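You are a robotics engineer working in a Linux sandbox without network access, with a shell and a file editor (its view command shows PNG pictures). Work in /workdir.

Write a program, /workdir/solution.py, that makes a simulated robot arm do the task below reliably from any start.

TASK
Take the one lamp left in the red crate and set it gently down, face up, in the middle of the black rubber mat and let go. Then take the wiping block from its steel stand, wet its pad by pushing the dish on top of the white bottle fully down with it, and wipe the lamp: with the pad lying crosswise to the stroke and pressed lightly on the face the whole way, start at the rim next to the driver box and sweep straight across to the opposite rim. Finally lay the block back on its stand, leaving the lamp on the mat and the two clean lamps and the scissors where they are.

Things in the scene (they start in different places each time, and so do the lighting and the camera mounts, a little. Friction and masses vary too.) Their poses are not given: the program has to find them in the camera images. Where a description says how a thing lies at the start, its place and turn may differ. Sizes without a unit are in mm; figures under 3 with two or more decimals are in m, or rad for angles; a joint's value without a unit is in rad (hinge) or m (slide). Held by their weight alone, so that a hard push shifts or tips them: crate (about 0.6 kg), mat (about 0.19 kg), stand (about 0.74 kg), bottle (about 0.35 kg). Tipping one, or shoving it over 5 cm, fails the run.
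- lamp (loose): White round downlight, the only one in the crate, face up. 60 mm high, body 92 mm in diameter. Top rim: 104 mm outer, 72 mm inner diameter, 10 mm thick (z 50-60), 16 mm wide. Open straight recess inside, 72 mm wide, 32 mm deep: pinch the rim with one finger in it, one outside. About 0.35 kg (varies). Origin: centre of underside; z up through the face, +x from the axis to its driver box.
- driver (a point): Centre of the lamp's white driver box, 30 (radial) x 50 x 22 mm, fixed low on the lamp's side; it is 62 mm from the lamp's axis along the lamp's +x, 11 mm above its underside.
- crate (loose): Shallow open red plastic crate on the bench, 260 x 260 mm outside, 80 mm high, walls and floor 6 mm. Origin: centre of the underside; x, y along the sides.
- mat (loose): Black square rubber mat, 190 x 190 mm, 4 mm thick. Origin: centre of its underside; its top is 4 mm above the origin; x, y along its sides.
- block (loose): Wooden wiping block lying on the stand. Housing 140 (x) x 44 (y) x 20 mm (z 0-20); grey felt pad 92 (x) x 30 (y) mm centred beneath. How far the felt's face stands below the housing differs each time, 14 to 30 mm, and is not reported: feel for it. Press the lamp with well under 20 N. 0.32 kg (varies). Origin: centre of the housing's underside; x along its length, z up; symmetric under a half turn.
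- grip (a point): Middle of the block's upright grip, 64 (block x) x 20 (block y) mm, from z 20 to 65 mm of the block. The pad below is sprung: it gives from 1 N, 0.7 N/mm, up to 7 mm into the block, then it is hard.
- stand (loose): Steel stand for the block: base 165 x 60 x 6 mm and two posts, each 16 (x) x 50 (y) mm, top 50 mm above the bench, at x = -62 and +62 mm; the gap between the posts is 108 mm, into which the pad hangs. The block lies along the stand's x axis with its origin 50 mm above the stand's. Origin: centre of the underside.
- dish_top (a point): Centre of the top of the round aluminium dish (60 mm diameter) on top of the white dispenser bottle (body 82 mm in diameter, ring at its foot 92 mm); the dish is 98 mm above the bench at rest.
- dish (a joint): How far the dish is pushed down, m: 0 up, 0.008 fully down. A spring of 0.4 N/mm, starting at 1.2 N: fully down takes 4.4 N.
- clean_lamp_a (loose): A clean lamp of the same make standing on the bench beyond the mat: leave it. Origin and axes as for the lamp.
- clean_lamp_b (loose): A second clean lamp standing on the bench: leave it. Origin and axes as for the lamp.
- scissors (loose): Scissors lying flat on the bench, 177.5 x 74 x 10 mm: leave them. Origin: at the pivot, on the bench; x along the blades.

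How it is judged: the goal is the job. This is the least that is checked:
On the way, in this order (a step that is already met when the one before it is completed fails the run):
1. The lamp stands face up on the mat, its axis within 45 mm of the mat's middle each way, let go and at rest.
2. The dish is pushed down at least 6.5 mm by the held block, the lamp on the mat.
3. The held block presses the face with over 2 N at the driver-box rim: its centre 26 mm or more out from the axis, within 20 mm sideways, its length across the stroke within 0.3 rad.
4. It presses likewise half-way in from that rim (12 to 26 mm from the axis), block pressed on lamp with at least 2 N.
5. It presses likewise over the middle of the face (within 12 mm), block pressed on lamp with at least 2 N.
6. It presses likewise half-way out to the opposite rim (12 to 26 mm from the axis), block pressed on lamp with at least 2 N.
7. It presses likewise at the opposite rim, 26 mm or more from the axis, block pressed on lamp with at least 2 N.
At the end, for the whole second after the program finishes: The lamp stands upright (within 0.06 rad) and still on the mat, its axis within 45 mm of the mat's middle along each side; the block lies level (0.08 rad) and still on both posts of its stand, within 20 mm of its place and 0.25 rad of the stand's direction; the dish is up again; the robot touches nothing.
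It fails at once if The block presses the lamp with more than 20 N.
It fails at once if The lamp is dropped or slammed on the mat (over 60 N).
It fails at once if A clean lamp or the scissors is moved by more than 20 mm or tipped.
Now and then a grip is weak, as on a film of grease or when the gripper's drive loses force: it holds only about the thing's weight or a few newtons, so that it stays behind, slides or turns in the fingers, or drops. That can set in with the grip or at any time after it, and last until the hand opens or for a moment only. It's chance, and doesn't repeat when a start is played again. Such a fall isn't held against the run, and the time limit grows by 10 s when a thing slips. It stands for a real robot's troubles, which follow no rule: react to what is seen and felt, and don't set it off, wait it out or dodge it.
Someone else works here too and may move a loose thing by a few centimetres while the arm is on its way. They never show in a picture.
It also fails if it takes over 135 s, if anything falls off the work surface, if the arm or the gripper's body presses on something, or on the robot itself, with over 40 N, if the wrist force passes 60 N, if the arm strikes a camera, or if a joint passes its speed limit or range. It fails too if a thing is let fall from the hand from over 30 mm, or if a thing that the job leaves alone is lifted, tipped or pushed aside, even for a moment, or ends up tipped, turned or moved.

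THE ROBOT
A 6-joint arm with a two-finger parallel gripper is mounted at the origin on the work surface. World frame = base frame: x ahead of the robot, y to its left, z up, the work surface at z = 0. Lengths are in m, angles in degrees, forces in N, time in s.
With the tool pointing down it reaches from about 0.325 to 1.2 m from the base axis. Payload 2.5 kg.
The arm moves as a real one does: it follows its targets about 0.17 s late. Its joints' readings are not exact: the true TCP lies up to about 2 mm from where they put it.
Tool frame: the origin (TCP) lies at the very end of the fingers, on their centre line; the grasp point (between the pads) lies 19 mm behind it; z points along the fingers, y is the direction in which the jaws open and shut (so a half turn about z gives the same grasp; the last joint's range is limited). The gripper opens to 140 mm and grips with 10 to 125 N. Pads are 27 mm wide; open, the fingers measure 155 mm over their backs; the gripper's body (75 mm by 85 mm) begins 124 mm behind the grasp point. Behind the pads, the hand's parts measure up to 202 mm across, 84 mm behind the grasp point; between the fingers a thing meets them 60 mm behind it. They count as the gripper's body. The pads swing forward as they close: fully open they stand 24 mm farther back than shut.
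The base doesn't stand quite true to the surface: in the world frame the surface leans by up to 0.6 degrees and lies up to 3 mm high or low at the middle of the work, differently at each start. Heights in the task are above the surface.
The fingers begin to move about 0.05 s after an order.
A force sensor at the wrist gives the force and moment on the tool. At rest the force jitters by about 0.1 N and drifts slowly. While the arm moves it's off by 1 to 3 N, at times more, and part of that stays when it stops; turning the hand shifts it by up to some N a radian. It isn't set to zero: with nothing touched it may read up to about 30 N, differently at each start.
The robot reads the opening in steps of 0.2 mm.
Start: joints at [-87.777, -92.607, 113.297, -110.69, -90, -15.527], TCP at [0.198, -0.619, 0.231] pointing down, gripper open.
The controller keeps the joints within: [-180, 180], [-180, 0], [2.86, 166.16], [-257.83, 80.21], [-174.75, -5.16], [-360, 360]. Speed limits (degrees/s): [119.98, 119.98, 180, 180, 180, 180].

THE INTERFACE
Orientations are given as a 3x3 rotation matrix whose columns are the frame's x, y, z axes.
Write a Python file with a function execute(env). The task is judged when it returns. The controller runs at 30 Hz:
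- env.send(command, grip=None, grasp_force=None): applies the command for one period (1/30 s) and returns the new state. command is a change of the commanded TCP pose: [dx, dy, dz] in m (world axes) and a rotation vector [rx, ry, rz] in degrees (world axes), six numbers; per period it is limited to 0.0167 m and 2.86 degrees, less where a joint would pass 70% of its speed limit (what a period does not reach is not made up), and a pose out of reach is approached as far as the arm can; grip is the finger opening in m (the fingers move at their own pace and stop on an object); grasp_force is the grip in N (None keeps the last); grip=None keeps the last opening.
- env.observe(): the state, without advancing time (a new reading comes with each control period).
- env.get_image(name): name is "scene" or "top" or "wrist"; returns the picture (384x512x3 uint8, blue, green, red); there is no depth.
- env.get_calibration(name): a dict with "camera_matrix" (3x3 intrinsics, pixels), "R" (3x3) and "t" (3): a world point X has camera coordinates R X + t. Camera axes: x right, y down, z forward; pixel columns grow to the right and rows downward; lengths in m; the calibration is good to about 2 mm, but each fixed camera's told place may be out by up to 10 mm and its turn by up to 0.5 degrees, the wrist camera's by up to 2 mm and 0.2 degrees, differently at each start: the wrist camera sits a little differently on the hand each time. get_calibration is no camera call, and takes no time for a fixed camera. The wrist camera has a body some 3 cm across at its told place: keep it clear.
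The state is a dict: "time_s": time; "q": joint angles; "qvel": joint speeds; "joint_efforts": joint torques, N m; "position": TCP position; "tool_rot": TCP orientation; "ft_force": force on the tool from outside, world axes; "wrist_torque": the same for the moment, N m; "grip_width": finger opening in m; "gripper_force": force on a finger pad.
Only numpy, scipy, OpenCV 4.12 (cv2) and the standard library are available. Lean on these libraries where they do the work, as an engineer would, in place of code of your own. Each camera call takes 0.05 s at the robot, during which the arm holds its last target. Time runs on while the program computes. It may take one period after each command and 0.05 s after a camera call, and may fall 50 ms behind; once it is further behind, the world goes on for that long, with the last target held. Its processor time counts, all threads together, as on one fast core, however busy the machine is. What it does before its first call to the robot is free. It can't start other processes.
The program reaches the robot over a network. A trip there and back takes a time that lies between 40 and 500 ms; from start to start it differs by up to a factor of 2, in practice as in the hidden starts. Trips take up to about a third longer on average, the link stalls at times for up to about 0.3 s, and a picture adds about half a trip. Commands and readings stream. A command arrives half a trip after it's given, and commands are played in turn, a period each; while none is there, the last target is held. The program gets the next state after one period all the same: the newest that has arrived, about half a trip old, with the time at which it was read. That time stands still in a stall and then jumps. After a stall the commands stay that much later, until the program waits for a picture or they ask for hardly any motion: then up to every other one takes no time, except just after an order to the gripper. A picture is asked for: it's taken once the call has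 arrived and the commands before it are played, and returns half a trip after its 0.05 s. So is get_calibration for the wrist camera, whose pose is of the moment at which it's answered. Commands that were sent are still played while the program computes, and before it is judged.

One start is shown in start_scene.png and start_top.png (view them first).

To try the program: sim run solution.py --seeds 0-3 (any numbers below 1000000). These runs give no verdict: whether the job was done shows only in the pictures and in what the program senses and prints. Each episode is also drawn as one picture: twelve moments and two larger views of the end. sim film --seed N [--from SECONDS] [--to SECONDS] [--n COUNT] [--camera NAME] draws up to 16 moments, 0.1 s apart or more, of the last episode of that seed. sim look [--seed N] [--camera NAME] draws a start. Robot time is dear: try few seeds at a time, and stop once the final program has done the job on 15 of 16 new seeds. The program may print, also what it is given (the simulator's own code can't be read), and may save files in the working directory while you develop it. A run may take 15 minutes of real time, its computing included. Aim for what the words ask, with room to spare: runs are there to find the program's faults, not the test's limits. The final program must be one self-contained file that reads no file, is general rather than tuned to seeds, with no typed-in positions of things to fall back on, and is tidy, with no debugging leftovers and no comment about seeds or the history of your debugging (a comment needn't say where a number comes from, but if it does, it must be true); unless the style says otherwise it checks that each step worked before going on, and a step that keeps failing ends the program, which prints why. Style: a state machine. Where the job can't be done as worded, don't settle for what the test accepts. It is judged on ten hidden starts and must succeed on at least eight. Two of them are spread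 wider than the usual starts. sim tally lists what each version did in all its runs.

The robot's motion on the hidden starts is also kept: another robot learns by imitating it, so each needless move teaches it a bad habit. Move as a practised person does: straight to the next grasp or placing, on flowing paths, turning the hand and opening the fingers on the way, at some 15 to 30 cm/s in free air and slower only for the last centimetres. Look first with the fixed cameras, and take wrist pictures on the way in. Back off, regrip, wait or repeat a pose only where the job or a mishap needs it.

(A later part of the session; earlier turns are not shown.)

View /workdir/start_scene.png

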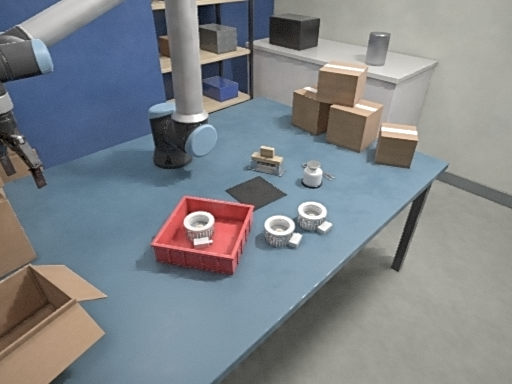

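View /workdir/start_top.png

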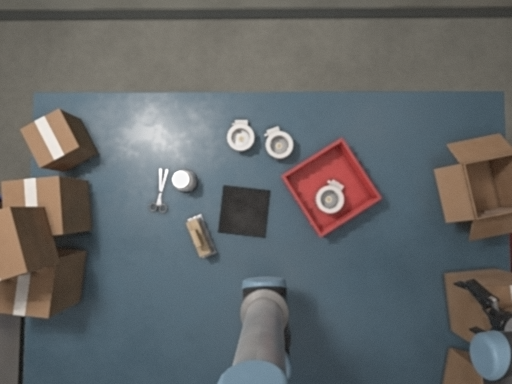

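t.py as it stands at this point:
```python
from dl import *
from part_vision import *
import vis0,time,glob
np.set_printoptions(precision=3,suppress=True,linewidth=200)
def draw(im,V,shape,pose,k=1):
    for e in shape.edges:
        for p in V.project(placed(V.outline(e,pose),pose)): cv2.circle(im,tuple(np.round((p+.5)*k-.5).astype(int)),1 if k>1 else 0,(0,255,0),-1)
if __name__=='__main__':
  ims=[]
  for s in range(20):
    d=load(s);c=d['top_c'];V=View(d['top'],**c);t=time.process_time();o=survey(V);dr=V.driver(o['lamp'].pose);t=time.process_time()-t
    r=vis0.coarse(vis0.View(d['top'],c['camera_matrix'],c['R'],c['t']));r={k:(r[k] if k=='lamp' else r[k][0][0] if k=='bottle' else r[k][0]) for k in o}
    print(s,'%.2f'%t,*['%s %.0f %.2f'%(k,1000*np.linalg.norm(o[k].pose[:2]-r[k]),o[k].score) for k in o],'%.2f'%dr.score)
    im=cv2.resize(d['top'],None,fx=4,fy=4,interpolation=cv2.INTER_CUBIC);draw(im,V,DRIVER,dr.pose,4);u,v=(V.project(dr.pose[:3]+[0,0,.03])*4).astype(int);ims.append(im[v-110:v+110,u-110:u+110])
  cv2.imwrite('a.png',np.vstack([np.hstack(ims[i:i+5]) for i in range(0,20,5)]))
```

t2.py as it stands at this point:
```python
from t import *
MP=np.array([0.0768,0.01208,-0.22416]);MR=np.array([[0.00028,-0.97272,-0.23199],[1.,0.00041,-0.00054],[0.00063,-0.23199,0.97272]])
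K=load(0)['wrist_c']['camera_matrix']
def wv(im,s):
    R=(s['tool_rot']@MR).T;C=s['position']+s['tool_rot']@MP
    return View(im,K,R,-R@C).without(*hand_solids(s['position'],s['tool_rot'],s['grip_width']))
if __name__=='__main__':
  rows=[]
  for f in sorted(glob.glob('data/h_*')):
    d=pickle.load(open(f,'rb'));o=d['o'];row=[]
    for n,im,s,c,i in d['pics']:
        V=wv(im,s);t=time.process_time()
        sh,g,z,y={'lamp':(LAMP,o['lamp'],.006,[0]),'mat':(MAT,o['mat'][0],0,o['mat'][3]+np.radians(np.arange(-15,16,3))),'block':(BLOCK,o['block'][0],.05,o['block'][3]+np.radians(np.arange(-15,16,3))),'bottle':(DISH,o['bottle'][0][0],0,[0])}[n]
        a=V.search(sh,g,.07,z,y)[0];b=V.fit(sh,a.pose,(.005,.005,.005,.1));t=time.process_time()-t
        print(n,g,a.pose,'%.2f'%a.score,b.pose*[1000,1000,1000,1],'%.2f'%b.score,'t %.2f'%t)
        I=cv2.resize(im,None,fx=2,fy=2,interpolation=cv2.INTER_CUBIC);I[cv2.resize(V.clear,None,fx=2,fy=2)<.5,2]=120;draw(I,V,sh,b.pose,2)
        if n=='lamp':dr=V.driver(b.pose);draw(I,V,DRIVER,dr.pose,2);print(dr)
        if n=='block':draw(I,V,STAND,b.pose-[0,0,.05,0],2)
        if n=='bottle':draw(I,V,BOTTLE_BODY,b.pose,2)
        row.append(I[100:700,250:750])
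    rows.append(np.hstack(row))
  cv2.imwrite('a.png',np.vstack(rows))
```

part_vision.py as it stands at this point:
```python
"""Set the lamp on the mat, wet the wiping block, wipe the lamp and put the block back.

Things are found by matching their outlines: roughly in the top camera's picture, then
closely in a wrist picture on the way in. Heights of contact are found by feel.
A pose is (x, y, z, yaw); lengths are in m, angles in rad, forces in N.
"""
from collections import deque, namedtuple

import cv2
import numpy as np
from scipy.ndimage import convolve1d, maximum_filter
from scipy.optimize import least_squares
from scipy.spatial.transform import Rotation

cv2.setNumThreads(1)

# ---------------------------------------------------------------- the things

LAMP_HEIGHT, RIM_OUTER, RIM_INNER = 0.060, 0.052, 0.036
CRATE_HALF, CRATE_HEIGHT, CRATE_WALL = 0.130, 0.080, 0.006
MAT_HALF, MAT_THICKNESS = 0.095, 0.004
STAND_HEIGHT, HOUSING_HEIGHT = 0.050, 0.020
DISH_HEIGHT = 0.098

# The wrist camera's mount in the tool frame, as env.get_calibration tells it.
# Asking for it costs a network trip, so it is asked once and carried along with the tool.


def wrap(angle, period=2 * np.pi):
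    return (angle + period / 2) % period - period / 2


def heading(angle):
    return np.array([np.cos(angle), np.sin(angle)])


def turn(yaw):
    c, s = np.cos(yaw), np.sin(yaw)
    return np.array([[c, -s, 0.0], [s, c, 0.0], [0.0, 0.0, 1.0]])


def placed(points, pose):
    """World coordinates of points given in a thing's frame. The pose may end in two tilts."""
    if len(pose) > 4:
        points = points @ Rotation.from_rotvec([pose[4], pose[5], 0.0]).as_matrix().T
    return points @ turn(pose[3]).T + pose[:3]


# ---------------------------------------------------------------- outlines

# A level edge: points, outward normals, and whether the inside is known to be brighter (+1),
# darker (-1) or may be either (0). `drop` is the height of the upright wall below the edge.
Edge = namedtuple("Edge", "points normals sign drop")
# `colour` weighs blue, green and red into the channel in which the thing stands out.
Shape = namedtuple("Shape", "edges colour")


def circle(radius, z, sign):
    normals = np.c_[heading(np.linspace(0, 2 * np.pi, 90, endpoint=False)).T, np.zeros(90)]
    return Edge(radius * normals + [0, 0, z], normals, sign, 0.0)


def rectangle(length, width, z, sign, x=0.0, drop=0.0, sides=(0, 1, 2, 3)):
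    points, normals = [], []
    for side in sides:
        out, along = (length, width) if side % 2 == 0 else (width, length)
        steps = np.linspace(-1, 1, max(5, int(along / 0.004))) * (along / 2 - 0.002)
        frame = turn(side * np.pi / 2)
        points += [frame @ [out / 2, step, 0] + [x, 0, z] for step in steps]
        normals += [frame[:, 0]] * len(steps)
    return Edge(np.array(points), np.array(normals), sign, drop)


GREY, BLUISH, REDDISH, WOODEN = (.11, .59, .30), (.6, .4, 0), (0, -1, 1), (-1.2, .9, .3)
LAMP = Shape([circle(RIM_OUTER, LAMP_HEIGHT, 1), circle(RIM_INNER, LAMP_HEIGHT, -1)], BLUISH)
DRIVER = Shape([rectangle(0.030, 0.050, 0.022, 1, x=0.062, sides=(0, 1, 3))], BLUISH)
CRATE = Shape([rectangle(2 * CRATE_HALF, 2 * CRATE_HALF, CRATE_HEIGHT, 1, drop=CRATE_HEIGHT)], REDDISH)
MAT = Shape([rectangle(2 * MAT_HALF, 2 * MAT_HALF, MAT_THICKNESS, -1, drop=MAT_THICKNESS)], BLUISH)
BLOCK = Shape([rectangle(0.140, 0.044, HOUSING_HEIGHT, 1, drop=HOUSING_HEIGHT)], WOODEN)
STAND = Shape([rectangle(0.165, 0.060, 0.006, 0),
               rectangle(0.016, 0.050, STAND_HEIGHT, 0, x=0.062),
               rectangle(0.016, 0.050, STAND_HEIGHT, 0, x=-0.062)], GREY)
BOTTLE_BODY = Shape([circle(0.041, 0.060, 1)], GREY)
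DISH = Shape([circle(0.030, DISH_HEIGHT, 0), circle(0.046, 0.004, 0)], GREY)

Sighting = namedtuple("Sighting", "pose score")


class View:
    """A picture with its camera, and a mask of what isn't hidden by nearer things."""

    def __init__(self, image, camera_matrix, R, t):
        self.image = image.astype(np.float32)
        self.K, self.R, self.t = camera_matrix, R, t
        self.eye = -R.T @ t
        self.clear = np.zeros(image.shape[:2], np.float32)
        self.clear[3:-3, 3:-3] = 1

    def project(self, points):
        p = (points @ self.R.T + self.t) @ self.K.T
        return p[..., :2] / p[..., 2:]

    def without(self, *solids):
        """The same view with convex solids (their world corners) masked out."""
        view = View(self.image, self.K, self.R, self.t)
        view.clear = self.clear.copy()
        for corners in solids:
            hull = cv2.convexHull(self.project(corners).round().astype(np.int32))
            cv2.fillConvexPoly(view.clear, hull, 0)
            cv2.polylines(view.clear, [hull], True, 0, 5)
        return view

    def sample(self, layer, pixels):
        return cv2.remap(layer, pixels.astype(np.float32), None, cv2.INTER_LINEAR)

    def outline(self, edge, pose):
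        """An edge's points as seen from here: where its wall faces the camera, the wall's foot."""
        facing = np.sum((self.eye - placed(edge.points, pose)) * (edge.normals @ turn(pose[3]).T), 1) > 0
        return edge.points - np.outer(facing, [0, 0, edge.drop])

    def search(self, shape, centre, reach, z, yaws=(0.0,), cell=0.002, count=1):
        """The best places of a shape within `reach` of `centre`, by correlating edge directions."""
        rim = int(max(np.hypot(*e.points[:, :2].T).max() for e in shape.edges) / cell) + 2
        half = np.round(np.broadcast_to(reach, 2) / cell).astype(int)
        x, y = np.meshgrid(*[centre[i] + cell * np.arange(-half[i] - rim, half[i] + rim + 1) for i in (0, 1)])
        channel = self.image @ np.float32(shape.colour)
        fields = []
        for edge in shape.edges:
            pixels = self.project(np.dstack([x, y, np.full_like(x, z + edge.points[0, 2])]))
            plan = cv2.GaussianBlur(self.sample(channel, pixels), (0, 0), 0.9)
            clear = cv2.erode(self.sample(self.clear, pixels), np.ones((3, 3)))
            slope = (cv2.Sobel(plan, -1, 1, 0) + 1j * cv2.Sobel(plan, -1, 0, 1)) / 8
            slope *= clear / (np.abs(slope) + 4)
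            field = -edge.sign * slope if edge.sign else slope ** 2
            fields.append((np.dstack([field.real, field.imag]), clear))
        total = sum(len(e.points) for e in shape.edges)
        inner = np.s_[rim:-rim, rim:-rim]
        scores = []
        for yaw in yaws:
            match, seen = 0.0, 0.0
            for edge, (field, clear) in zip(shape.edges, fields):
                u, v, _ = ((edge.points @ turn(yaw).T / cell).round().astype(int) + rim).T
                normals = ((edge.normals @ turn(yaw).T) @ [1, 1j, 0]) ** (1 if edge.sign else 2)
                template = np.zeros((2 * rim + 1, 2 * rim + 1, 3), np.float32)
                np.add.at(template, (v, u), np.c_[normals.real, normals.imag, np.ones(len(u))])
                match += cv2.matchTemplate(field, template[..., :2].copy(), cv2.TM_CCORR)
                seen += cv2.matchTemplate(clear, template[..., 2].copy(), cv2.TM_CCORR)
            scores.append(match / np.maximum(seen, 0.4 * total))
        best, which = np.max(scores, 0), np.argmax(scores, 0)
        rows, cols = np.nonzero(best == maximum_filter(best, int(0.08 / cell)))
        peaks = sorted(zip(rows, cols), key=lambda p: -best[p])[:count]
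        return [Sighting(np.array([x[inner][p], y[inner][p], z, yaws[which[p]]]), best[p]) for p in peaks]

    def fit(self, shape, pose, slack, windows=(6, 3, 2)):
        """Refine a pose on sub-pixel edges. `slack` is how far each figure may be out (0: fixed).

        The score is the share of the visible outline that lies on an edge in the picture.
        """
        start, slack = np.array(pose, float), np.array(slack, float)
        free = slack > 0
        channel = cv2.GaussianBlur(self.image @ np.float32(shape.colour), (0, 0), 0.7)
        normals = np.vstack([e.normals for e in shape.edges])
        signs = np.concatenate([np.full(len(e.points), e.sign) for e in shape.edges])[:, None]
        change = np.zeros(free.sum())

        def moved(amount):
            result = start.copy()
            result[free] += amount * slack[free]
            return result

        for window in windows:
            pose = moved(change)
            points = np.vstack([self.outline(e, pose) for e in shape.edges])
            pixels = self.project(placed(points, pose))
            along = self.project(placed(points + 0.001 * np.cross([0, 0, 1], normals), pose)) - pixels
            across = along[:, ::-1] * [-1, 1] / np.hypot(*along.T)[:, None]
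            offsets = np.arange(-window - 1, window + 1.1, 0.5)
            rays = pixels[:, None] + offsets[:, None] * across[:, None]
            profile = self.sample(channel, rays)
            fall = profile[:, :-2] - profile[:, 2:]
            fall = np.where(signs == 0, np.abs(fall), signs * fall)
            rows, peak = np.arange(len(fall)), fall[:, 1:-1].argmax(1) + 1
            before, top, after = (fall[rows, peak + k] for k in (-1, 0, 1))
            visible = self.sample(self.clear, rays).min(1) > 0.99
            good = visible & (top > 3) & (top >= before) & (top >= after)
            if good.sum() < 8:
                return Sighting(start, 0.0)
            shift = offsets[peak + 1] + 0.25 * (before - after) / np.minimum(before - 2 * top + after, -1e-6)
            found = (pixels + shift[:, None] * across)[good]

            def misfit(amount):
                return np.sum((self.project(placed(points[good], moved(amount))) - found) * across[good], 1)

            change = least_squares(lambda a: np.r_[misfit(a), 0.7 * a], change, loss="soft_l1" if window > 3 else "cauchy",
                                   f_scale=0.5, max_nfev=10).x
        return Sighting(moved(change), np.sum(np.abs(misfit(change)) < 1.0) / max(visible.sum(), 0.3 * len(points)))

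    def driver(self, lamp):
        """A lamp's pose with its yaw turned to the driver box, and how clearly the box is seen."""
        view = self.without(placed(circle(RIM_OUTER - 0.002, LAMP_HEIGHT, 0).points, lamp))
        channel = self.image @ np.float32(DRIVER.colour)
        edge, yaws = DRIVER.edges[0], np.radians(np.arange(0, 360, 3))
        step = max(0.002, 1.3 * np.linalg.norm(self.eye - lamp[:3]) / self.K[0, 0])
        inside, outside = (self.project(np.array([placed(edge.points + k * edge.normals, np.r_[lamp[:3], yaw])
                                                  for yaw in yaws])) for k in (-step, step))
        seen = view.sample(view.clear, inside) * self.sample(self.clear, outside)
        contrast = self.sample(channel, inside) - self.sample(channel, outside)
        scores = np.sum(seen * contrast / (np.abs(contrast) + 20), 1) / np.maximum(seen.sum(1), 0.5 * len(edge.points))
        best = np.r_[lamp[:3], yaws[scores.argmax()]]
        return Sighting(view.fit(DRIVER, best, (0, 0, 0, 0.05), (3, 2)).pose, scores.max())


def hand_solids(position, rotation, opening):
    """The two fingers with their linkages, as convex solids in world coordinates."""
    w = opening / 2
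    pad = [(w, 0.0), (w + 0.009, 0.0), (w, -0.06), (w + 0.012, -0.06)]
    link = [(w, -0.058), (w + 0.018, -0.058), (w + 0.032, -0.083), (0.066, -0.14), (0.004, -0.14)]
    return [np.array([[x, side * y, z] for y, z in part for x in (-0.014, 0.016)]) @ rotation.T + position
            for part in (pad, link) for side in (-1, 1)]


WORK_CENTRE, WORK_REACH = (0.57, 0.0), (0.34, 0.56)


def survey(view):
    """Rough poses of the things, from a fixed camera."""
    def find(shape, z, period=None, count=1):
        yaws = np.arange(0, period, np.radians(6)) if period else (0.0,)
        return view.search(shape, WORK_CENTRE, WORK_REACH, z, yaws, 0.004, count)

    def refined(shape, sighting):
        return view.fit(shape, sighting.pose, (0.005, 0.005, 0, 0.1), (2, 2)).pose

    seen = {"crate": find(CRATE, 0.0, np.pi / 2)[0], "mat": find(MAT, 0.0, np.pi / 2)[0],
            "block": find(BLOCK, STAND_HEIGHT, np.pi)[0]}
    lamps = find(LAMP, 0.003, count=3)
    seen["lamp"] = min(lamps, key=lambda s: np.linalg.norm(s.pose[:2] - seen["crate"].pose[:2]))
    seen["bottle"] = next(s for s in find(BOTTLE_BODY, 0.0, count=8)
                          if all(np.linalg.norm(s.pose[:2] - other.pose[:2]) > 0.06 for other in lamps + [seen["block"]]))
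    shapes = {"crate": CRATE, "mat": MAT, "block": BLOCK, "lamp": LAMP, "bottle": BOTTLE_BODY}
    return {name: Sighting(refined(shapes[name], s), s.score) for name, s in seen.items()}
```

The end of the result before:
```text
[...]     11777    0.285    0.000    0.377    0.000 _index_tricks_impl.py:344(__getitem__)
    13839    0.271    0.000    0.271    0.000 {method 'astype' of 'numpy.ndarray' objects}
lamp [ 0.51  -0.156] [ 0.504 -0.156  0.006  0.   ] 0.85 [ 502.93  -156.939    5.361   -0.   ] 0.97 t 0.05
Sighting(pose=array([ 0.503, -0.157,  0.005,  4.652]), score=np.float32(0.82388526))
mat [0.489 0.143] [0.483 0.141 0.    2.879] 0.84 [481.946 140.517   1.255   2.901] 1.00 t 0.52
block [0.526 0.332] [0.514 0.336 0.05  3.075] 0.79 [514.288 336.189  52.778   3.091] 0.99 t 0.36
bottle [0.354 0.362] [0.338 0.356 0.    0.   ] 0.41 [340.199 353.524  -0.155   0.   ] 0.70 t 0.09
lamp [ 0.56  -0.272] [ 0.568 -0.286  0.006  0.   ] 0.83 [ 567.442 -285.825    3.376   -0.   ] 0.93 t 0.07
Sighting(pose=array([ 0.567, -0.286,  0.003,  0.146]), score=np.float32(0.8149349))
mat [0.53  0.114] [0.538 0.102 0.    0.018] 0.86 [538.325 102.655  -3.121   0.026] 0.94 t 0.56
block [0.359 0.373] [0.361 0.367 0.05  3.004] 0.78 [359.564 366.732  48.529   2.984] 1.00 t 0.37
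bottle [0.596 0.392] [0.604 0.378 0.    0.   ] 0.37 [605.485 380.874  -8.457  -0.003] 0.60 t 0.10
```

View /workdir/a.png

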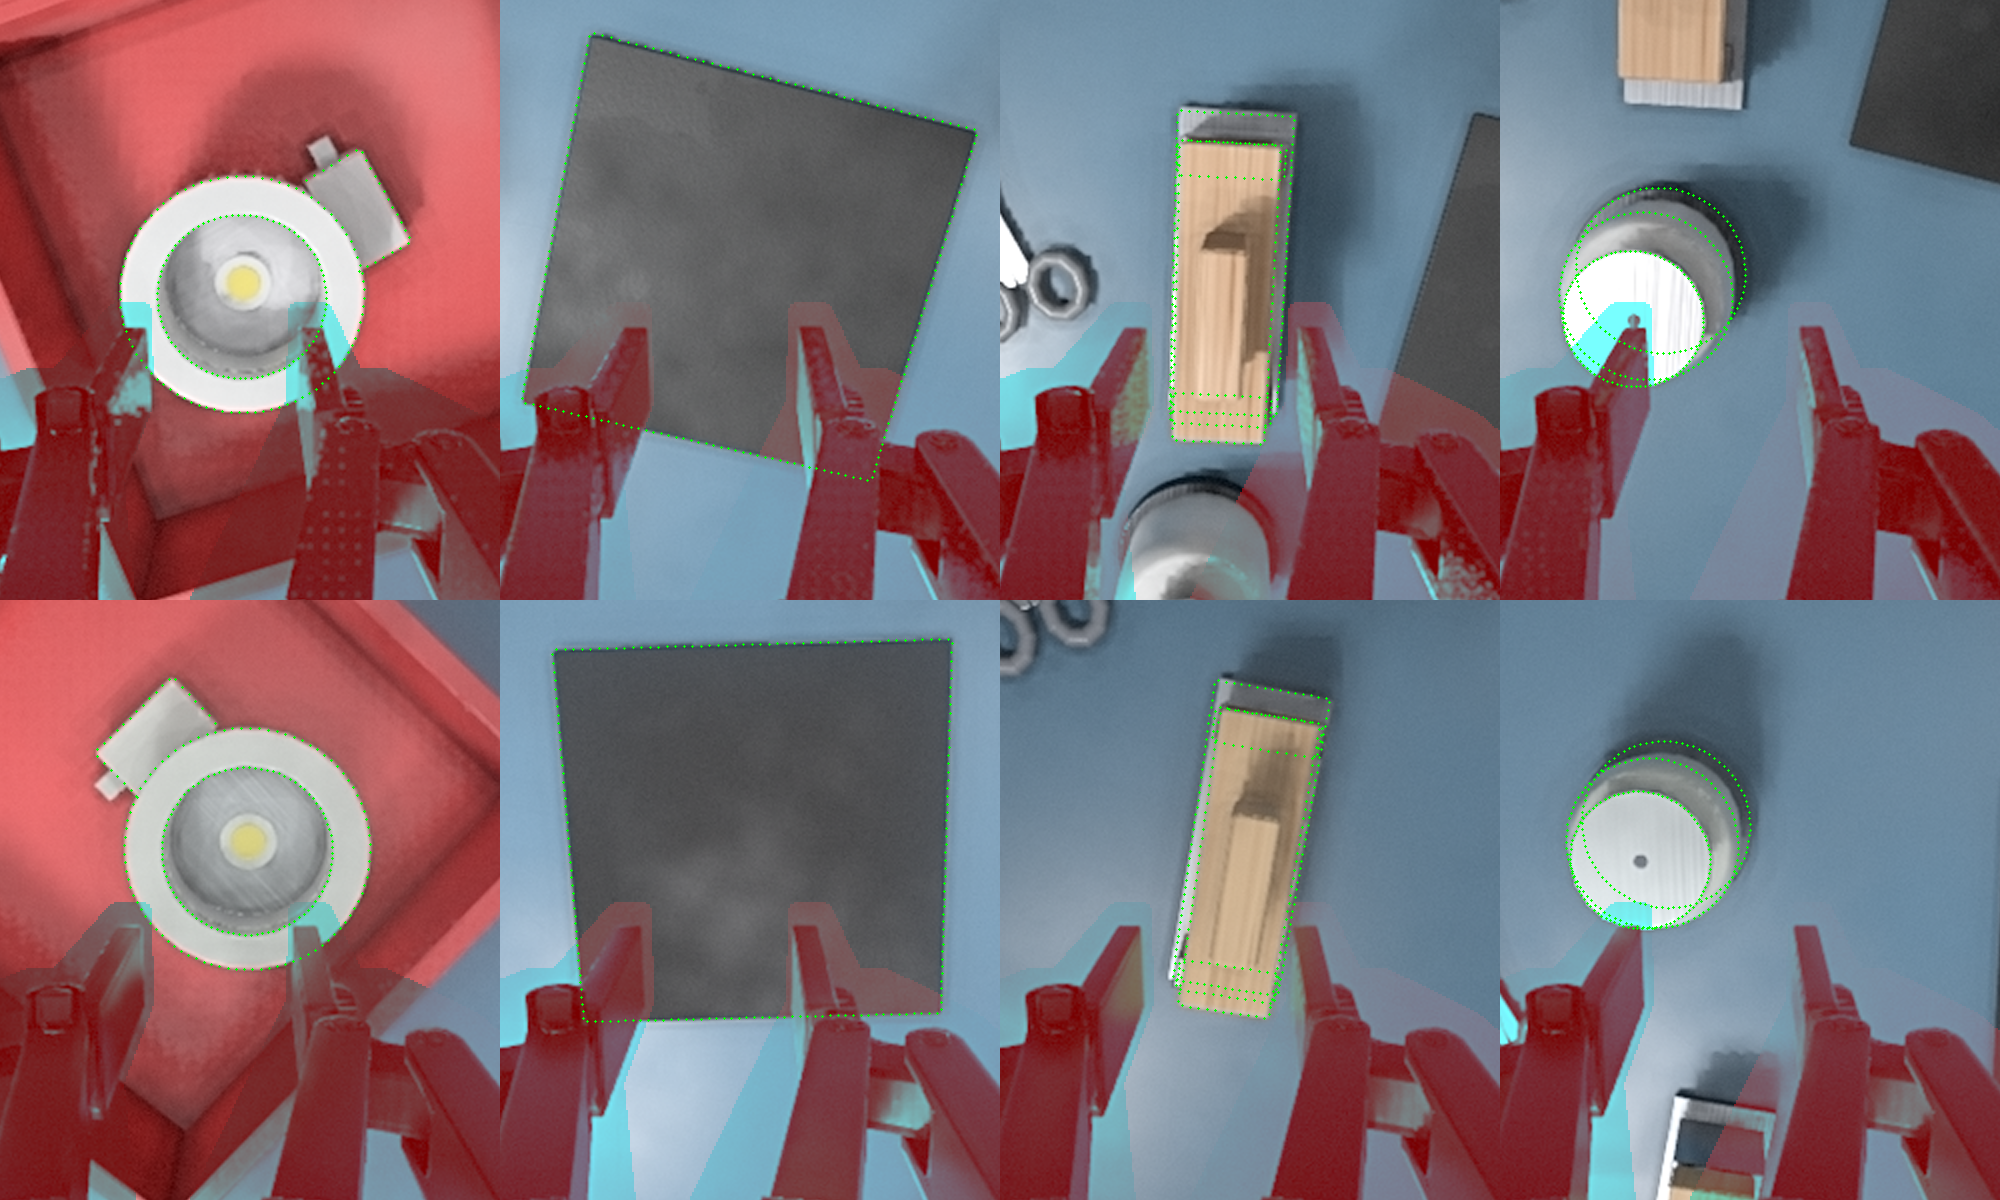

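```bash
cd /workdir; python3 - <<'E'
s=open('part_vision.py').read()
a=s.index("            fields.append((np.dstack");b=s.index("        best, which = np.max")
s=s[:a]+'''            fields.append((field.real.copy(), field.imag.copy(), clear))
        inner = np.s_[rim:-rim, rim:-rim]
        rows, cols = x[inner].shape
        stride = -(-sum(len(e.points) for e in shape.edges) // 50)
        scores = []
        for yaw in yaws:
            pose = np.r_[centre[:2], z, yaw]
            match, seen, total = np.zeros((rows, cols), np.float32), np.zeros((rows, cols), np.float32), 0
            for edge, (field_x, field_y, clear) in zip(shape.edges, fields):
                rays = placed(self.outline(edge, pose), pose)[::stride] - self.eye
                spots = self.eye + rays * (z + edge.points[0, 2] - self.eye[2]) / rays[:, 2:]
                cells = np.clip(np.round((spots - pose[:3]) / cell).astype(int) + rim, 0, 2 * rim)
                normals = (edge.normals[::stride] @ turn(yaw).T @ [1, 1j, 0]) ** (1 if edge.sign else 2)
                for (u, v, _), normal in zip(cells, normals):
                    window = np.s_[v:v + rows, u:u + cols]
                    cv2.scaleAdd(field_x[window], normal.real, match, match)
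                    cv2.scaleAdd(field_y[window], normal.imag, match, match)
                    seen += clear[window]
                total += len(cells)
            scores.append(match / np.maximum(seen, 0.4 * total))
'''+s[b:]
s=s.replace('''        rows, cols = np.nonzero(best == maximum_filter(best, int(0.08 / cell)))
        peaks = sorted(zip(rows, cols), key=lambda p: -best[p])[:count]''','''        peaks = zip(*np.nonzero(best == maximum_filter(best, int(0.08 / cell))))
        peaks = sorted(peaks, key=lambda p: -best[p])[:count]''')
s=s.replace("/ cell) + 2\n","/ cell) + 6\n")
s=s.replace('''def circle(radius, z, sign):''','def circle(radius, z, sign, drop=0.0):').replace("normals, sign, 0.0)","normals, sign, drop)")
s=s.replace('''BOTTLE_BODY = Shape([circle(0.041, 0.060, 1)], GREY)
DISH = Shape([circle(0.030, DISH_HEIGHT, 0), circle(0.046, 0.004, 0)], GREY)''','''BOTTLE_BODY = Shape([circle(0.041, 0.060, 1, drop=0.052)], GREY)
BOTTLE = Shape(BOTTLE_BODY.edges + [circle(0.030, DISH_HEIGHT, 0)], GREY)''')
s=s.replace("for x in (-0.014, 0.016)]","for x in (-0.013, 0.013)]").replace("(w + 0.032, -0.083), (0.066, -0.14)","(w + 0.030, -0.085), (0.060, -0.14)")
a=s.index("# The wrist camera's mount");b=s.index("def wrap")
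s=s[:a].rstrip()+"\n\n\n"+s[b:]
open('part_vision.py','w').write(s)
E
sed -i 's/(DISH,/(BOTTLE,/' t2.py; python3 t.py; python3 t2.py
cat > part_robot.py <<'E'


# ---------------------------------------------------------------- the arm

PERIOD = 1 / 30
FAST, NEAR = 0.25, 0.12                 # m/s, in free air and on the way down to a thing
TURN_RATE = np.radians(65)
BLEND = np.hanning(17) / np.hanning(17).sum()
INNER_REACH = 0.335


class Mishap(Exception):
    """A step didn't work; `resume` is the state to go on from."""

    def __init__(self, reason, resume):
        super().__init__(reason)
        self.resume = resume


class Arm:
    """Smooth moves with the tool pointing down, and moves that end on contact."""

    def __init__(self, env):
        self.env = env
        self.readings = deque(maxlen=300)
        self.read(env.observe())
        self.target = self.pose
        self.mount = None
        self.orders = {}
        self.guard = None

    def read(self, state):
        self.state = state
        rotation = state["tool_rot"]
        self.pose = np.r_[state["position"], np.arctan2(rotation[1, 0], rotation[0, 0])]
        if not self.readings or state["time_s"] > self.readings[-1][0]:
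            self.readings.append((state["time_s"], self.pose[2], state["ft_force"][2]))

    def lift_force(self, count=3):
        """The upward force on the tool, sensor bias included, over the last few readings."""
        return np.median([force for _, _, force in list(self.readings)[-count:]])

    def grip(self, opening, force=None):
        """Order the fingers along with the next command."""
        self.orders = {"grip": opening, "grasp_force": force}

    def step(self, target):
        change = target - self.target
        self.read(self.env.send([*change[:3], 0.0, 0.0, np.degrees(change[3])], **self.orders))
        self.target, self.orders = target, {}
        if self.guard:
            self.guard()

    def hold(self, seconds, until=lambda: False):
        for _ in range(round(seconds / PERIOD)):
            self.step(self.target)
            if until():
                return True
        return False

    def path(self, legs):
        """Targets, one a period, along legs of (pose, speed), with corners and ends rounded off."""
        poses, times = [self.target], [0.0]
        for pose, speed in legs:
            change = pose - poses[-1]
            times.append(times[-1] + max(np.linalg.norm(change[:3]) / speed, abs(change[3]) / TURN_RATE, 1e-6))
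            poses.append(pose)
        margin = (len(BLEND) // 2 - 1) * PERIOD
        clock = np.arange(-margin + PERIOD, times[-1] + margin + PERIOD, PERIOD)
        straight = np.column_stack([np.interp(clock, times, column) for column in np.transpose(poses)])
        straight[:, :2] *= np.maximum(1, INNER_REACH / np.hypot(*straight[:, :2].T))[:, None]
        return convolve1d(straight, BLEND, axis=0, mode="nearest")

    def glide(self, *legs, until=lambda: False):
        for target in self.path(legs):
            self.step(target)
            if until():
                return True
        return False

    def travel(self, goal, clear):
        """Rise to the height `clear` if below it, and go on to the goal in the same sweep."""
        goal = np.array(goal)
        rise = [(at_height(self.target, clear), FAST * 0.8)] if self.target[2] < clear - 0.005 else []
        self.glide(*rise, (goal, FAST))

    def feel(self, legs, top, bottom, speed, lead, force):
        """Follow `legs` down to the height `top`, then creep on until `force` is met or `bottom` is reached.

        Readings come late, so below `top` the target never runs more than `lead` ahead of them.
        Returns the force reading in free air and whether contact was made.
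        """
        end = legs[-1][0]
        start, free = self.pose[:3], [self.lift_force(1)]

        def touching():
            if np.linalg.norm(self.pose[:3] - start) < 0.001 and len(free) < 12:
                free.append(self.lift_force(1))
            return self.lift_force() - np.mean(free) > force + (3.0 if self.pose[2] > top + 0.002 else 0.0)

        for target in self.path([*legs, (at_height(end, top), NEAR / 2), (at_height(end, bottom), speed)]):
            if target[2] < min(self.pose[2], top) - lead:
                self.hold(2.0, lambda: touching() or target[2] >= min(self.pose[2], top) - lead)
            if touching():
                return np.mean(free), True
            self.step(target)
        touched = self.hold(1.0, touching)
        return np.mean(free), touched

    def settle(self):
        """Wait until the readings show the arm at its target."""
        self.hold(1.5, lambda: np.linalg.norm(self.pose[:3] - self.target[:3]) < 0.0004)

    def look(self, camera):
        """A fixed camera's view."""
        image = self.env.get_image(camera)
        self.read(self.env.observe())
        return View(image, **self.env.get_calibration(camera))

    def find_mount(self):
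        """Where the wrist camera sits on the hand. Asked once, at rest, as asking costs a network trip."""
        told = self.env.get_calibration("wrist")
        rotation = self.state["tool_rot"]
        self.mount = (told["camera_matrix"], told["R"] @ rotation, told["R"] @ self.state["position"] + told["t"])

    def wrist_view(self, pause=0.2):
        """The wrist camera's view, once the arm has caught up with its target, the fingers masked out."""
        self.hold(pause)
        image = self.env.get_image("wrist")
        self.read(self.env.observe())
        camera_matrix, R, t = self.mount
        position, rotation = self.state["position"], self.state["tool_rot"]
        view = View(image, camera_matrix, R @ rotation.T, t - R @ rotation.T @ position)
        return view.without(*hand_solids(position, rotation, self.state["grip_width"]))


def at_height(pose, z):
    return np.array([pose[0], pose[1], z, pose[3]])


def relative(pose, frame):
    """A pose as seen from a level frame; `composed` undoes it."""
    return np.r_[turn(frame[3]).T @ (pose[:3] - frame[:3]), pose[3] - frame[3], pose[4:]]


def composed(frame, pose):
    return np.r_[frame[:3] + turn(frame[3]) @ pose[:3], frame[3] + pose[3], pose[4:]]


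def hand_for(pose, held):
    """The hand's pose that brings a thing, held at `held` relative to the hand, to `pose`."""
    yaw = pose[3] - held[3]
    return np.r_[pose[:3] - turn(yaw) @ held[:3], yaw]


def nearest(yaw, to, period=np.pi):
    return to + wrap(yaw - to, period)


# ---------------------------------------------------------------- the job

OPENING = 0.046
RIM_GRIP_RADIUS, RIM_GRIP_DEPTH = 0.0427, 0.021
BLOCK_GRIP_HEIGHT = HOUSING_HEIGHT + 0.007
LAMP_FORCE, BLOCK_FORCE = 50.0, 60.0
PAD_SHORTEST, PAD_LONGEST = 0.014, 0.030
PAD_PRELOAD, PAD_RATE = 1.0, 700.0
DISH_PRELOAD, DISH_RATE, DISH_FULL_FORCE = 1.2, 400.0, 4.4
WET_FORCE, WIPE_FORCE = 5.3, 3.9
STROKE_RADIUS, STROKE_SPEED = 0.042, 0.05
MAX_TRIES = 4


def give_on_lamp(force):
    """How far the pad gives under a force."""
    return max(force - PAD_PRELOAD, 0.0) / PAD_RATE


def give_on_dish(force):
    """How far the pad and the dish give together."""
    return give_on_lamp(force) + np.clip(force - DISH_PRELOAD, 0.0, DISH_FULL_FORCE - DISH_PRELOAD) / DISH_RATE


class Job:
    """The state machine: each state is a method that returns the next state, or raises a Mishap."""

    def __init__(self, env):
        self.arm = Arm(env)
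        self.pose = {}
        self.held = None
        self.pad_drop = None

    def run(self):
        state, failures = self.survey, {}
        while state:
            try:
                state = state()
            except Mishap as mishap:
                self.arm.guard = None
                failures[state] = failures.get(state, 0) + 1
                self.say(f"{state.__name__}: {mishap}")
                if not mishap.resume or failures[state] >= MAX_TRIES:
                    self.say(f"giving up at {state.__name__}")
                    return
                state = mishap.resume
        self.say("done")

    def say(self, text):
        print(f"{self.arm.state['time_s']:6.1f} s  {text}")

    def locate(self, view, name, shape, least, swing=0.0, rise=0.004):
        guess = self.pose[name]
        yaws = guess[3] + np.arange(-swing, swing + 0.01, 0.07)
        rough = view.search(shape, guess, 0.075, guess[2], yaws)[0]
        close = view.fit(shape, rough.pose, (0.005, 0.005, rise, 0.1 if swing else 0), (4, 3, 2))
        print("    ", name, np.round((close.pose - guess) * 1000, 1), round(close.pose[2] * 1000, 1), f"{rough.score:.2f} {close.score:.2f}")
        if close.score < least:
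            raise Mishap(f"the {name} isn't seen", None)
        self.pose[name] = close.pose
        return close.pose

    def survey(self):
        self.arm.find_mount()
        view = self.arm.look("top")
        self.pose = {name: s.pose for name, s in survey(view).items()}
        self.pose["lamp"][2] = CRATE_WALL
        self.pose["lamp"] = view.driver(self.pose["lamp"]).pose
        return self.pick_lamp

    def rim_grasp(self, yaw_wanted):
        """The hand's pose on the rim: in line with the driver box, where the crate's walls leave room."""
        lamp, crate = self.pose["lamp"], self.pose["crate"]
        options = []
        for side in np.radians(np.arange(-180, 180, 15)):
            outward = lamp[3] + side
            finger = placed(np.array([[RIM_GRIP_RADIUS + OPENING / 2 + 0.010, y, 0] for y in (-0.014, 0.014)]),
                            np.r_[lamp[:3], outward])
            room = CRATE_HALF - CRATE_WALL - np.abs((finger - crate[:3]) @ turn(crate[3]))[:, :2].max()
            yaw = nearest(outward + np.pi / 2, yaw_wanted)
            cost = abs(np.sin(side)) + 0.05 * abs(side) + 0.3 * abs(yaw - yaw_wanted) + 200 * max(0.015 - room, 0)
            spot = lamp[:2] + RIM_GRIP_RADIUS * heading(outward)
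            options.append((cost, np.r_[spot, lamp[2] + LAMP_HEIGHT - RIM_GRIP_DEPTH, yaw]))
        return min(options, key=lambda option: option[0])[1]

    def close_on(self, name, force, width, retry):
        arm = self.arm
        arm.grip(0.0, force)
        arm.hold(2.5, lambda: arm.state["gripper_force"] > 5 or arm.state["grip_width"] < 0.005)
        arm.hold(0.1)
        print("     width", arm.state["grip_width"], arm.state["gripper_force"])
        self.held = relative(self.pose[name], arm.target)

    def pick_lamp(self):
        arm = self.arm
        block_yaw = nearest(self.pose["block"][3], 0.0)
        arm.grip(OPENING)
        grasp = self.rim_grasp((arm.target[3] + block_yaw) / 2)
        arm.travel(at_height(grasp, 0.15), 0.15)
        view = arm.wrist_view()
        lamp = self.locate(view, "lamp", LAMP, 0.6)
        self.pose["lamp"], score = view.driver(lamp)
        print("     driver", self.pose["lamp"][3] - lamp[3], score)
        self.locate(view, "crate", CRATE, 0.0, 0.2, 0)
        grasp = self.rim_grasp(arm.target[3])
        arm.glide((at_height(grasp, 0.10), NEAR * 1.3), (at_height(grasp, grasp[2] + 0.02), NEAR), (grasp, NEAR / 2))
        self.close_on("lamp", LAMP_FORCE, 0.0186, self.pick_lamp)
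        return self.place_lamp

    def place_lamp(self):
        arm = self.arm
        yaw = nearest(self.pose["block"][3], arm.target[3]) + self.held[3]
        arm.travel(at_height(hand_for(np.r_[self.pose["mat"][:3], yaw], self.held), 0.14), 0.15)
        view = arm.wrist_view()
        expected = np.r_[composed(arm.pose, self.held), 0, 0]
        lamp = view.fit(LAMP, expected, (0.005, 0.005, 0.005, 0, 0.05, 0.05), (10, 5, 3, 2))
        print("     held", np.round(1000 * relative(lamp.pose, expected[:4]), 1), lamp.score)
        solid = np.vstack([circle(RIM_OUTER, z, 0).points for z in (0, LAMP_HEIGHT)])
        view = view.without(placed(solid, lamp.pose), placed(rectangle(0.03, 0.07, 0.022, 0, x=0.062).points, lamp.pose))
        mat = self.locate(view, "mat", MAT, 0.6, 0.2)
        goal = hand_for(np.r_[mat[:2], mat[2] + MAT_THICKNESS, yaw], self.held)
        free, touched = arm.feel([(at_height(goal, goal[2] + 0.02), NEAR)], goal[2] + 0.004, goal[2] - 0.008, 0.003, 0.0022, 1.5)
        print("     touch", touched, 1000 * (arm.pose[2] - goal[2]), 1000 * (arm.target[2] - goal[2]))
        arm.hold(1.0)
        self.pose["lamp"] = composed(arm.pose, self.held)
        arm.grip(OPENING)
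        view = arm.wrist_view(0.4)
        lamp = self.locate(view, "lamp", LAMP, 0.0)
        return self.pick_block

    def pick_block(self):
        arm = self.arm
        block = self.pose["block"]
        block[3] = nearest(block[3], arm.target[3])
        arm.travel(at_height(block, 0.175), 0.125)
        view = arm.wrist_view()
        block = self.locate(view, "block", BLOCK, 0.6, 0.28)
        self.pose["stand"] = block - [0, 0, STAND_HEIGHT, 0]
        grasp = at_height(block, block[2] + BLOCK_GRIP_HEIGHT)
        arm.glide((at_height(grasp, 0.135), NEAR * 1.3), (at_height(grasp, grasp[2] + 0.02), NEAR), (grasp, NEAR / 2))
        self.close_on("block", BLOCK_FORCE, 0.02, self.pick_block)
        return self.wet_pad

    def beside(self, pose, distance):
        """A pose short of `pose`, to the side from which the hand comes, so that the block doesn't hide it."""
        across = heading(pose[3] + np.pi / 2)
        return pose + np.r_[np.copysign(distance, across @ (self.arm.target - pose)[:2]) * across, 0, 0]

    def view_past_block(self):
        view = self.arm.wrist_view()
        expected = np.r_[composed(self.arm.pose, self.held), 0, 0]
        block = view.fit(BLOCK, expected, (0.005, 0.002, 0.005, 0.02, 0.02, 0.05), (10, 5, 3, 2))
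        print("     held", np.round(1000 * relative(block.pose, expected[:4]), 1), block.score)
        return view.without(placed(np.vstack([rectangle(0.142, 0.046, z, 0).points for z in (0, HOUSING_HEIGHT)]), block.pose))

    def contact_height(self, free, give):
        """Where the pad first touched, from the last readings of height and force."""
        return np.median([z + give(force - free) for _, z, force in list(self.arm.readings)[-4:]])

    def wet_pad(self):
        arm = self.arm
        wipe_yaw = nearest(self.pose["lamp"][3] + np.pi / 2, arm.target[3])
        yaw = (arm.target[3] + wipe_yaw) / 2
        clear = DISH_HEIGHT + PAD_LONGEST + BLOCK_GRIP_HEIGHT + 0.018
        arm.travel(self.beside(np.r_[self.pose["bottle"][:2], clear, yaw], 0.07), clear)
        self.pose["bottle"][2] = self.pose["stand"][2]
        bottle = self.locate(self.view_past_block(), "bottle", BOTTLE, 0.3)
        goal = hand_for(np.r_[bottle[:2], bottle[2] + DISH_HEIGHT, yaw], self.held)
        free, touched = arm.feel([(at_height(goal, clear - 0.004), NEAR * 1.3)], goal[2] + PAD_LONGEST + 0.003,
                                 goal[2] + PAD_SHORTEST - 0.02, 0.012, 0.010, 1.3)
        contact = self.contact_height(free, give_on_dish)
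        print("     touch", touched, 1000 * (contact - goal[2]), 1000 * (arm.target[2] - contact))
        arm.glide((at_height(goal, contact - give_on_dish(WET_FORCE)), 0.015))
        arm.settle()
        arm.hold(0.3)
        contact = self.contact_height(free, give_on_dish)
        self.pad_drop = contact - bottle[2] - DISH_HEIGHT
        self.say(f"dish pressed with {arm.lift_force(6) - free:.1f} N, {1000 * (contact - goal[2])}")
        return self.wipe

    def wipe(self):
        arm = self.arm
        clear = DISH_HEIGHT + self.pad_drop + 0.018
        lamp = self.pose["lamp"]
        arm.travel(np.r_[lamp[:2], clear, nearest(lamp[3] + np.pi / 2, arm.target[3])], clear)
        view = self.view_past_block()
        lamp = self.locate(view, "lamp", LAMP, 0.5)
        self.pose["lamp"], score = view.driver(lamp)
        print("     driver", self.pose["lamp"][3] - lamp[3], score)
        lamp = self.pose["lamp"]
        yaw = nearest(lamp[3] + np.pi / 2, arm.target[3])
        start, end = (hand_for(np.r_[lamp[:2] + k * STROKE_RADIUS * heading(lamp[3]), 0, yaw], self.held) for k in (1, -1))
        face = lamp[2] + LAMP_HEIGHT + self.pad_drop
        free, touched = arm.feel([(at_height(start, face + 0.018), NEAR)], face + 0.004, face - 0.014, 0.006, 0.005, 1.1)
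        contact = self.contact_height(free, give_on_lamp)
        print("     touch", touched, 1000 * (contact - face), 1000 * (arm.target[2] - contact))
        z = contact - give_on_lamp(WIPE_FORCE)
        arm.glide((at_height(start, z), 0.01))
        arm.settle()
        self.say(f"pressing with {arm.lift_force(4) - free:.1f}")
        arm.glide((at_height(end, z), STROKE_SPEED))
        return self.return_block

    def return_block(self):
        arm = self.arm
        clear = DISH_HEIGHT + self.pad_drop + 0.018
        stand = self.pose["stand"]
        stand[3] = nearest(stand[3], arm.target[3])
        arm.travel(self.beside(at_height(stand, clear), 0.075), clear)
        stand0 = stand.copy()
        stand = self.locate(self.view_past_block(), "stand", STAND, 0.0, 0.28)
        goal = hand_for(at_height(stand, stand0[2] + STAND_HEIGHT), self.held)
        free, touched = arm.feel([(at_height(goal, clear - 0.02), NEAR * 1.3), (at_height(goal, goal[2] + 0.02), NEAR)],
                                 goal[2] + 0.002, goal[2] - 0.008, 0.003, 0.0022, 1.5)
        print("     touch", touched, 1000 * (arm.pose[2] - goal[2]), 1000 * (arm.target[2] - goal[2]))
        arm.hold(1.0)
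        arm.grip(OPENING)
        arm.hold(0.4)
        arm.glide((at_height(arm.target, 0.175), NEAR * 1.3))
        self.locate(arm.wrist_view(), "block", BLOCK, 0.0, 0.28)
        return None


def execute(env):
    Job(env).run()
E
cat > devtail.py <<'E'

_execute = execute
def execute(env):
    import pickle, traceback
    L = dict(log=[], pics=[], cal={})
    class P:
        def send(s, c, grip=None, grasp_force=None):
            st = env.send(c, grip=grip, grasp_force=grasp_force); L['log'].append((np.array(c), grip, st)); return st
        def observe(s): return env.observe()
        def get_image(s, n):
            im = env.get_image(n); L['pics'].append((n, im, env.observe(), len(L['log']))); return im
        def get_calibration(s, n):
            c = env.get_calibration(n); L['cal'][n] = c; return c
    L['s0'] = env.observe()
    L['loc'] = []
    f0 = View.fit
    def fit(self, shape, pose, *a, **k):
        r = f0(self, shape, pose, *a, **k); L['loc'].append((len(L['pics']) - 1, [n for n, v in globals().items() if v is shape][:1], np.array(pose), r.pose.copy(), r.score)); return r
    View.fit = fit
    try: _execute(P())
    except Exception: traceback.print_exc(); print(traceback.format_exc())
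    tag = '%08d' % (int(abs(L['cal']['top']['t'][0]) * 1e8))
    print('TAG', tag)
    pickle.dump(L, open('/workdir/data/r_%s.pkl' % tag, 'wb'))
E
cat > go.sh <<'E'
cat part_vision.py part_robot.py > solution.py; cat solution.py devtail.py > dev.py
sim run dev.py --seeds $1 > out.txt; cat out.txt >> all.txt
python3 - <<'P'
import re,os
for m in re.finditer(r'seed (\d+): (?:(?!\nseed ).)*?TAG (\d+)',open('out.txt').read(),re.S): os.replace(f'data/r_{m[2]}.pkl',f'data/s{m[1]}.pkl')
P
grep -v -e TAG -e printed: out.txt
E
bash go.sh 0-1
```

```text
0 0.35 crate 11 0.74 mat 3 0.77 block 7 0.66 lamp 0 0.86 bottle 1 0.82 0.73
1 0.35 crate 8 0.74 mat 2 0.83 block 8 0.69 lamp 1 0.82 bottle 3 0.83 0.80
2 0.33 crate 4 0.68 mat 1 0.79 block 5 0.67 lamp 2 0.85 bottle 2 0.80 0.85
3 0.31 crate 12 0.71 mat 1 0.81 block 8 0.67 lamp 1 0.86 bottle 3 0.84 0.85
4 0.30 crate 13 0.73 mat 2 0.77 block 3 0.69 lamp 1 0.84 bottle 4 0.87 0.18
5 0.31 crate 4 0.76 mat 1 0.78 block 8 0.64 lamp 1 0.87 bottle 3 0.83 0.47
6 0.32 crate 10 0.71 mat 2 0.77 block 5 0.67 lamp 2 0.80 bottle 2 0.85 0.83
7 0.31 crate 11 0.75 mat 1 0.80 block 6 0.67 lamp 1 0.85 bottle 1 0.85 0.83
8 0.33 crate 11 0.70 mat 2 0.78 block 3 0.64 lamp 0 0.67 bottle 3 0.89 0.78
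9 0.32 crate 9 0.68 mat 3 0.79 block 6 0.66 lamp 1 0.83 bottle 2 0.73 0.84
10 0.31 crate 9 0.71 mat 2 0.77 block 6 0.66 lamp 0 0.82 bottle 3 0.84 0.84
11 0.34 crate 5 0.72 mat 1 0.79 block 5 0.70 lamp 1 0.88 bottle 3 0.80 0.81
12 0.33 crate 9 0.75 mat 0 0.79 block 3 0.62 lamp 0 0.70 bottle 4 0.87 0.75
13 0.39 crate 7 0.71 mat 1 0.75 block 4 0.64 lamp 0 0.84 bottle 4 0.84 0.81
14 0.41 crate 19 0.71 mat 1 0.79 block 4 0.64 lamp 1 0.87 bottle 3 0.85 0.78
15 0.42 crate 18 0.69 mat 0 0.76 block 1 0.63 lamp 1 0.63 bottle 2 0.86 0.76
16 0.31 crate 14 0.72 mat 3 0.78 block 2 0.66 lamp 2 0.64 bottle 3 0.84 0.74
17 0.38 crate 12 0.72 mat 2 0.78 block 5 0.62 lamp 0 0.83 bottle 3 0.84 0.38
18 0.36 crate 8 0.75 mat 1 0.78 block 3 0.68 lamp 1 0.83 bottle 3 0.83 0.75
19 0.35 crate 6 0.70 mat 2 0.77 block 4 0.62 lamp 1 0.63 bottle 5 0.85 0.71
lamp [ 0.51  -0.156] [ 0.504 -0.156  0.006  0.   ] 0.85 [ 502.925 -156.933    5.253   -0.   ] 0.97 t 0.02
Sighting(pose=array([ 0.503, -0.157,  0.005,  4.653]), score=np.float32(0.8239258))
mat [0.489 0.143] [0.483 0.141 0.    2.879] 0.84 [481.941 140.502   1.218   2.901] 1.00 t 0.03
block [0.526 0.332] [0.514 0.336 0.05  3.075] 0.79 [514.263 336.208  52.478   3.091] 0.98 t 0.03
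bottle [0.354 0.362] [0.34  0.354 0.    0.   ] 0.77 [339.365 354.023  -2.405   0.   ] 0.82 t 0.03
lamp [ 0.56  -0.272] [ 0.568 -0.286  0.006  0.   ] 0.83 [ 567.444 -285.818    3.296   -0.   ] 0.94 t 0.02
Sighting(pose=array([ 0.567, -0.286,  0.003,  0.146]), score=np.float32(0.81489724))
mat [0.53  0.114] [0.538 0.104 0.    0.018] 0.85 [538.32  102.654  -3.091   0.026] 0.94 t 0.03
block [0.359 0.373] [0.359 0.367 0.05  3.004] 0.78 [359.463 366.756  48.295   2.985] 1.00 t 0.03
bottle [0.596 0.392] [0.606 0.38  0.    0.   ] 0.66 [604.818 381.289 -10.441   0.   ] 0.84 t 0.02
seed 0: ran (43.88 s, 0.24 s of it while the program computed)
  peaks (forces smoothed over 0.04 s; joint_speed as a share of its limit): {'wrist_N': 20.76, 'joint_speed': 0.25}
         lamp [-7.  -2.  -0.9  0. ] 5.1 0.86 0.97
         driver 0.04154908148293135 0.7806723
         crate [ 1.6  2.7  0.  78.7] 0.0 0.72 0.89
         width 0.014656 43.09882323301281
         held [  2.   -6.   -2.4   0.  -52.7 -40.4] 0.6703296703296703
         mat [-8.6 -0.4  1.9  8.7] 1.9 0.81 1.00
         touch True 0.7877755448170223 -0.9113139166095074
         lamp [-3.  -0.6 -0.1  0. ] 5.1 0.69 0.66
         block [-10.9  -4.7   2.6  15. ] 52.6 0.78 1.00
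         width 0.01832 59.11725997924805
         held [ 0.2 -1.  -0.2 -0.   1.5  1.8] 1.0
         bottle [-9.2 -8.4 -0.8  0. ] 1.8 0.71 0.66
         touch True 21.298119932720045 -10.505570906370053
      26.8 s  dish pressed with 5.9 N, 22.238028418919114
         held [ 0.  -1.1 -0.7  1.9  1.8  8.3] 1.0
         lamp [ 1.2 -0.4 -1.6  0. ] 3.5 0.40 0.70
         driver 0.03833637627285302 0.7891492
         touch True 0.6691345183758718 -4.337608567974008
      32.3 s  pressing with 3.8
         held [ 0.1 -1.2  0.4  2.   1.2  1.4] 1.0
         stand [ 1.5 -0.8  2.8 -7.9] 5.4 0.53 0.69
         touch True 0.5384936318187927 -0.9799115488113158
         block [ 2.4 -1.   0.4 -6.8] 53.0 0.79 1.00
      42.4 s  done
seed 1: ran (43.16 s, 0.39 s of it while the program computed)
  peaks (forces smoothed over 0.04 s; joint_speed as a share of its limit): {'wrist_N': 37.75, 'joint_speed': 0.25}
         lamp [  8.6 -14.6  -3.1   0. ] 2.9 0.82 0.94
         driver -0.01778812445057268 0.8082559
         crate [ 10.  -16.    0.    1.8] 0.0 0.75 0.72
         width 0.015343 42.36178742514312
         held [  0.9   3.6  -1.6   0.   19.2 -21. ] 0.8350515463917526
         mat [  6.4 -13.   -3.7   3.1] -3.7 0.81 0.95
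         touch True 2.188532566070024 0.6498269157603418
         lamp [-2.4  0.5 -0.3  0. ] 1.4 0.77 0.76
         block [  5.6 -12.9  -1.7   8.7] 48.3 0.78 1.00
         width 0.018549 59.81923520565033
         held [ 0.6  0.5 -1.   3.3 -1.8 29.5] 1.0
         bottle [  7.1 -13.8  -3.    0. ] -4.7 0.73 0.63
         touch True 27.003154963711292 -7.976450799626361
      25.7 s  dish pressed with 5.7 N, 27.752348052849886
         held [ 0.5  0.6 -1.4  3.6 -0.7 34.5] 1.0
         lamp [-0.6 -0.6 -2.6  0. ] -1.2 0.46 0.80
         driver -0.051112605055791516 0.84468263
         touch True 1.0660619012995003 -4.01943625256701
      30.9 s  pressing with 3.7
         held [ 0.6  0.6 -1.2  2.  -1.2 37.2] 1.0
         stand [  0.7   1.7  -2.6 -34.2] -4.3 0.43 0.80
         touch True 0.5138324206169498 -1.1883814904191659
         block [  2.4   3.4  -0.2 -32.8] 48.1 0.77 1.00
      41.7 s  done
seed 0 drawn, picture: /workdir/pics/film_24_0.png
seed 1 drawn, picture: /workdir/pics/film_24_1.png
2 run
```

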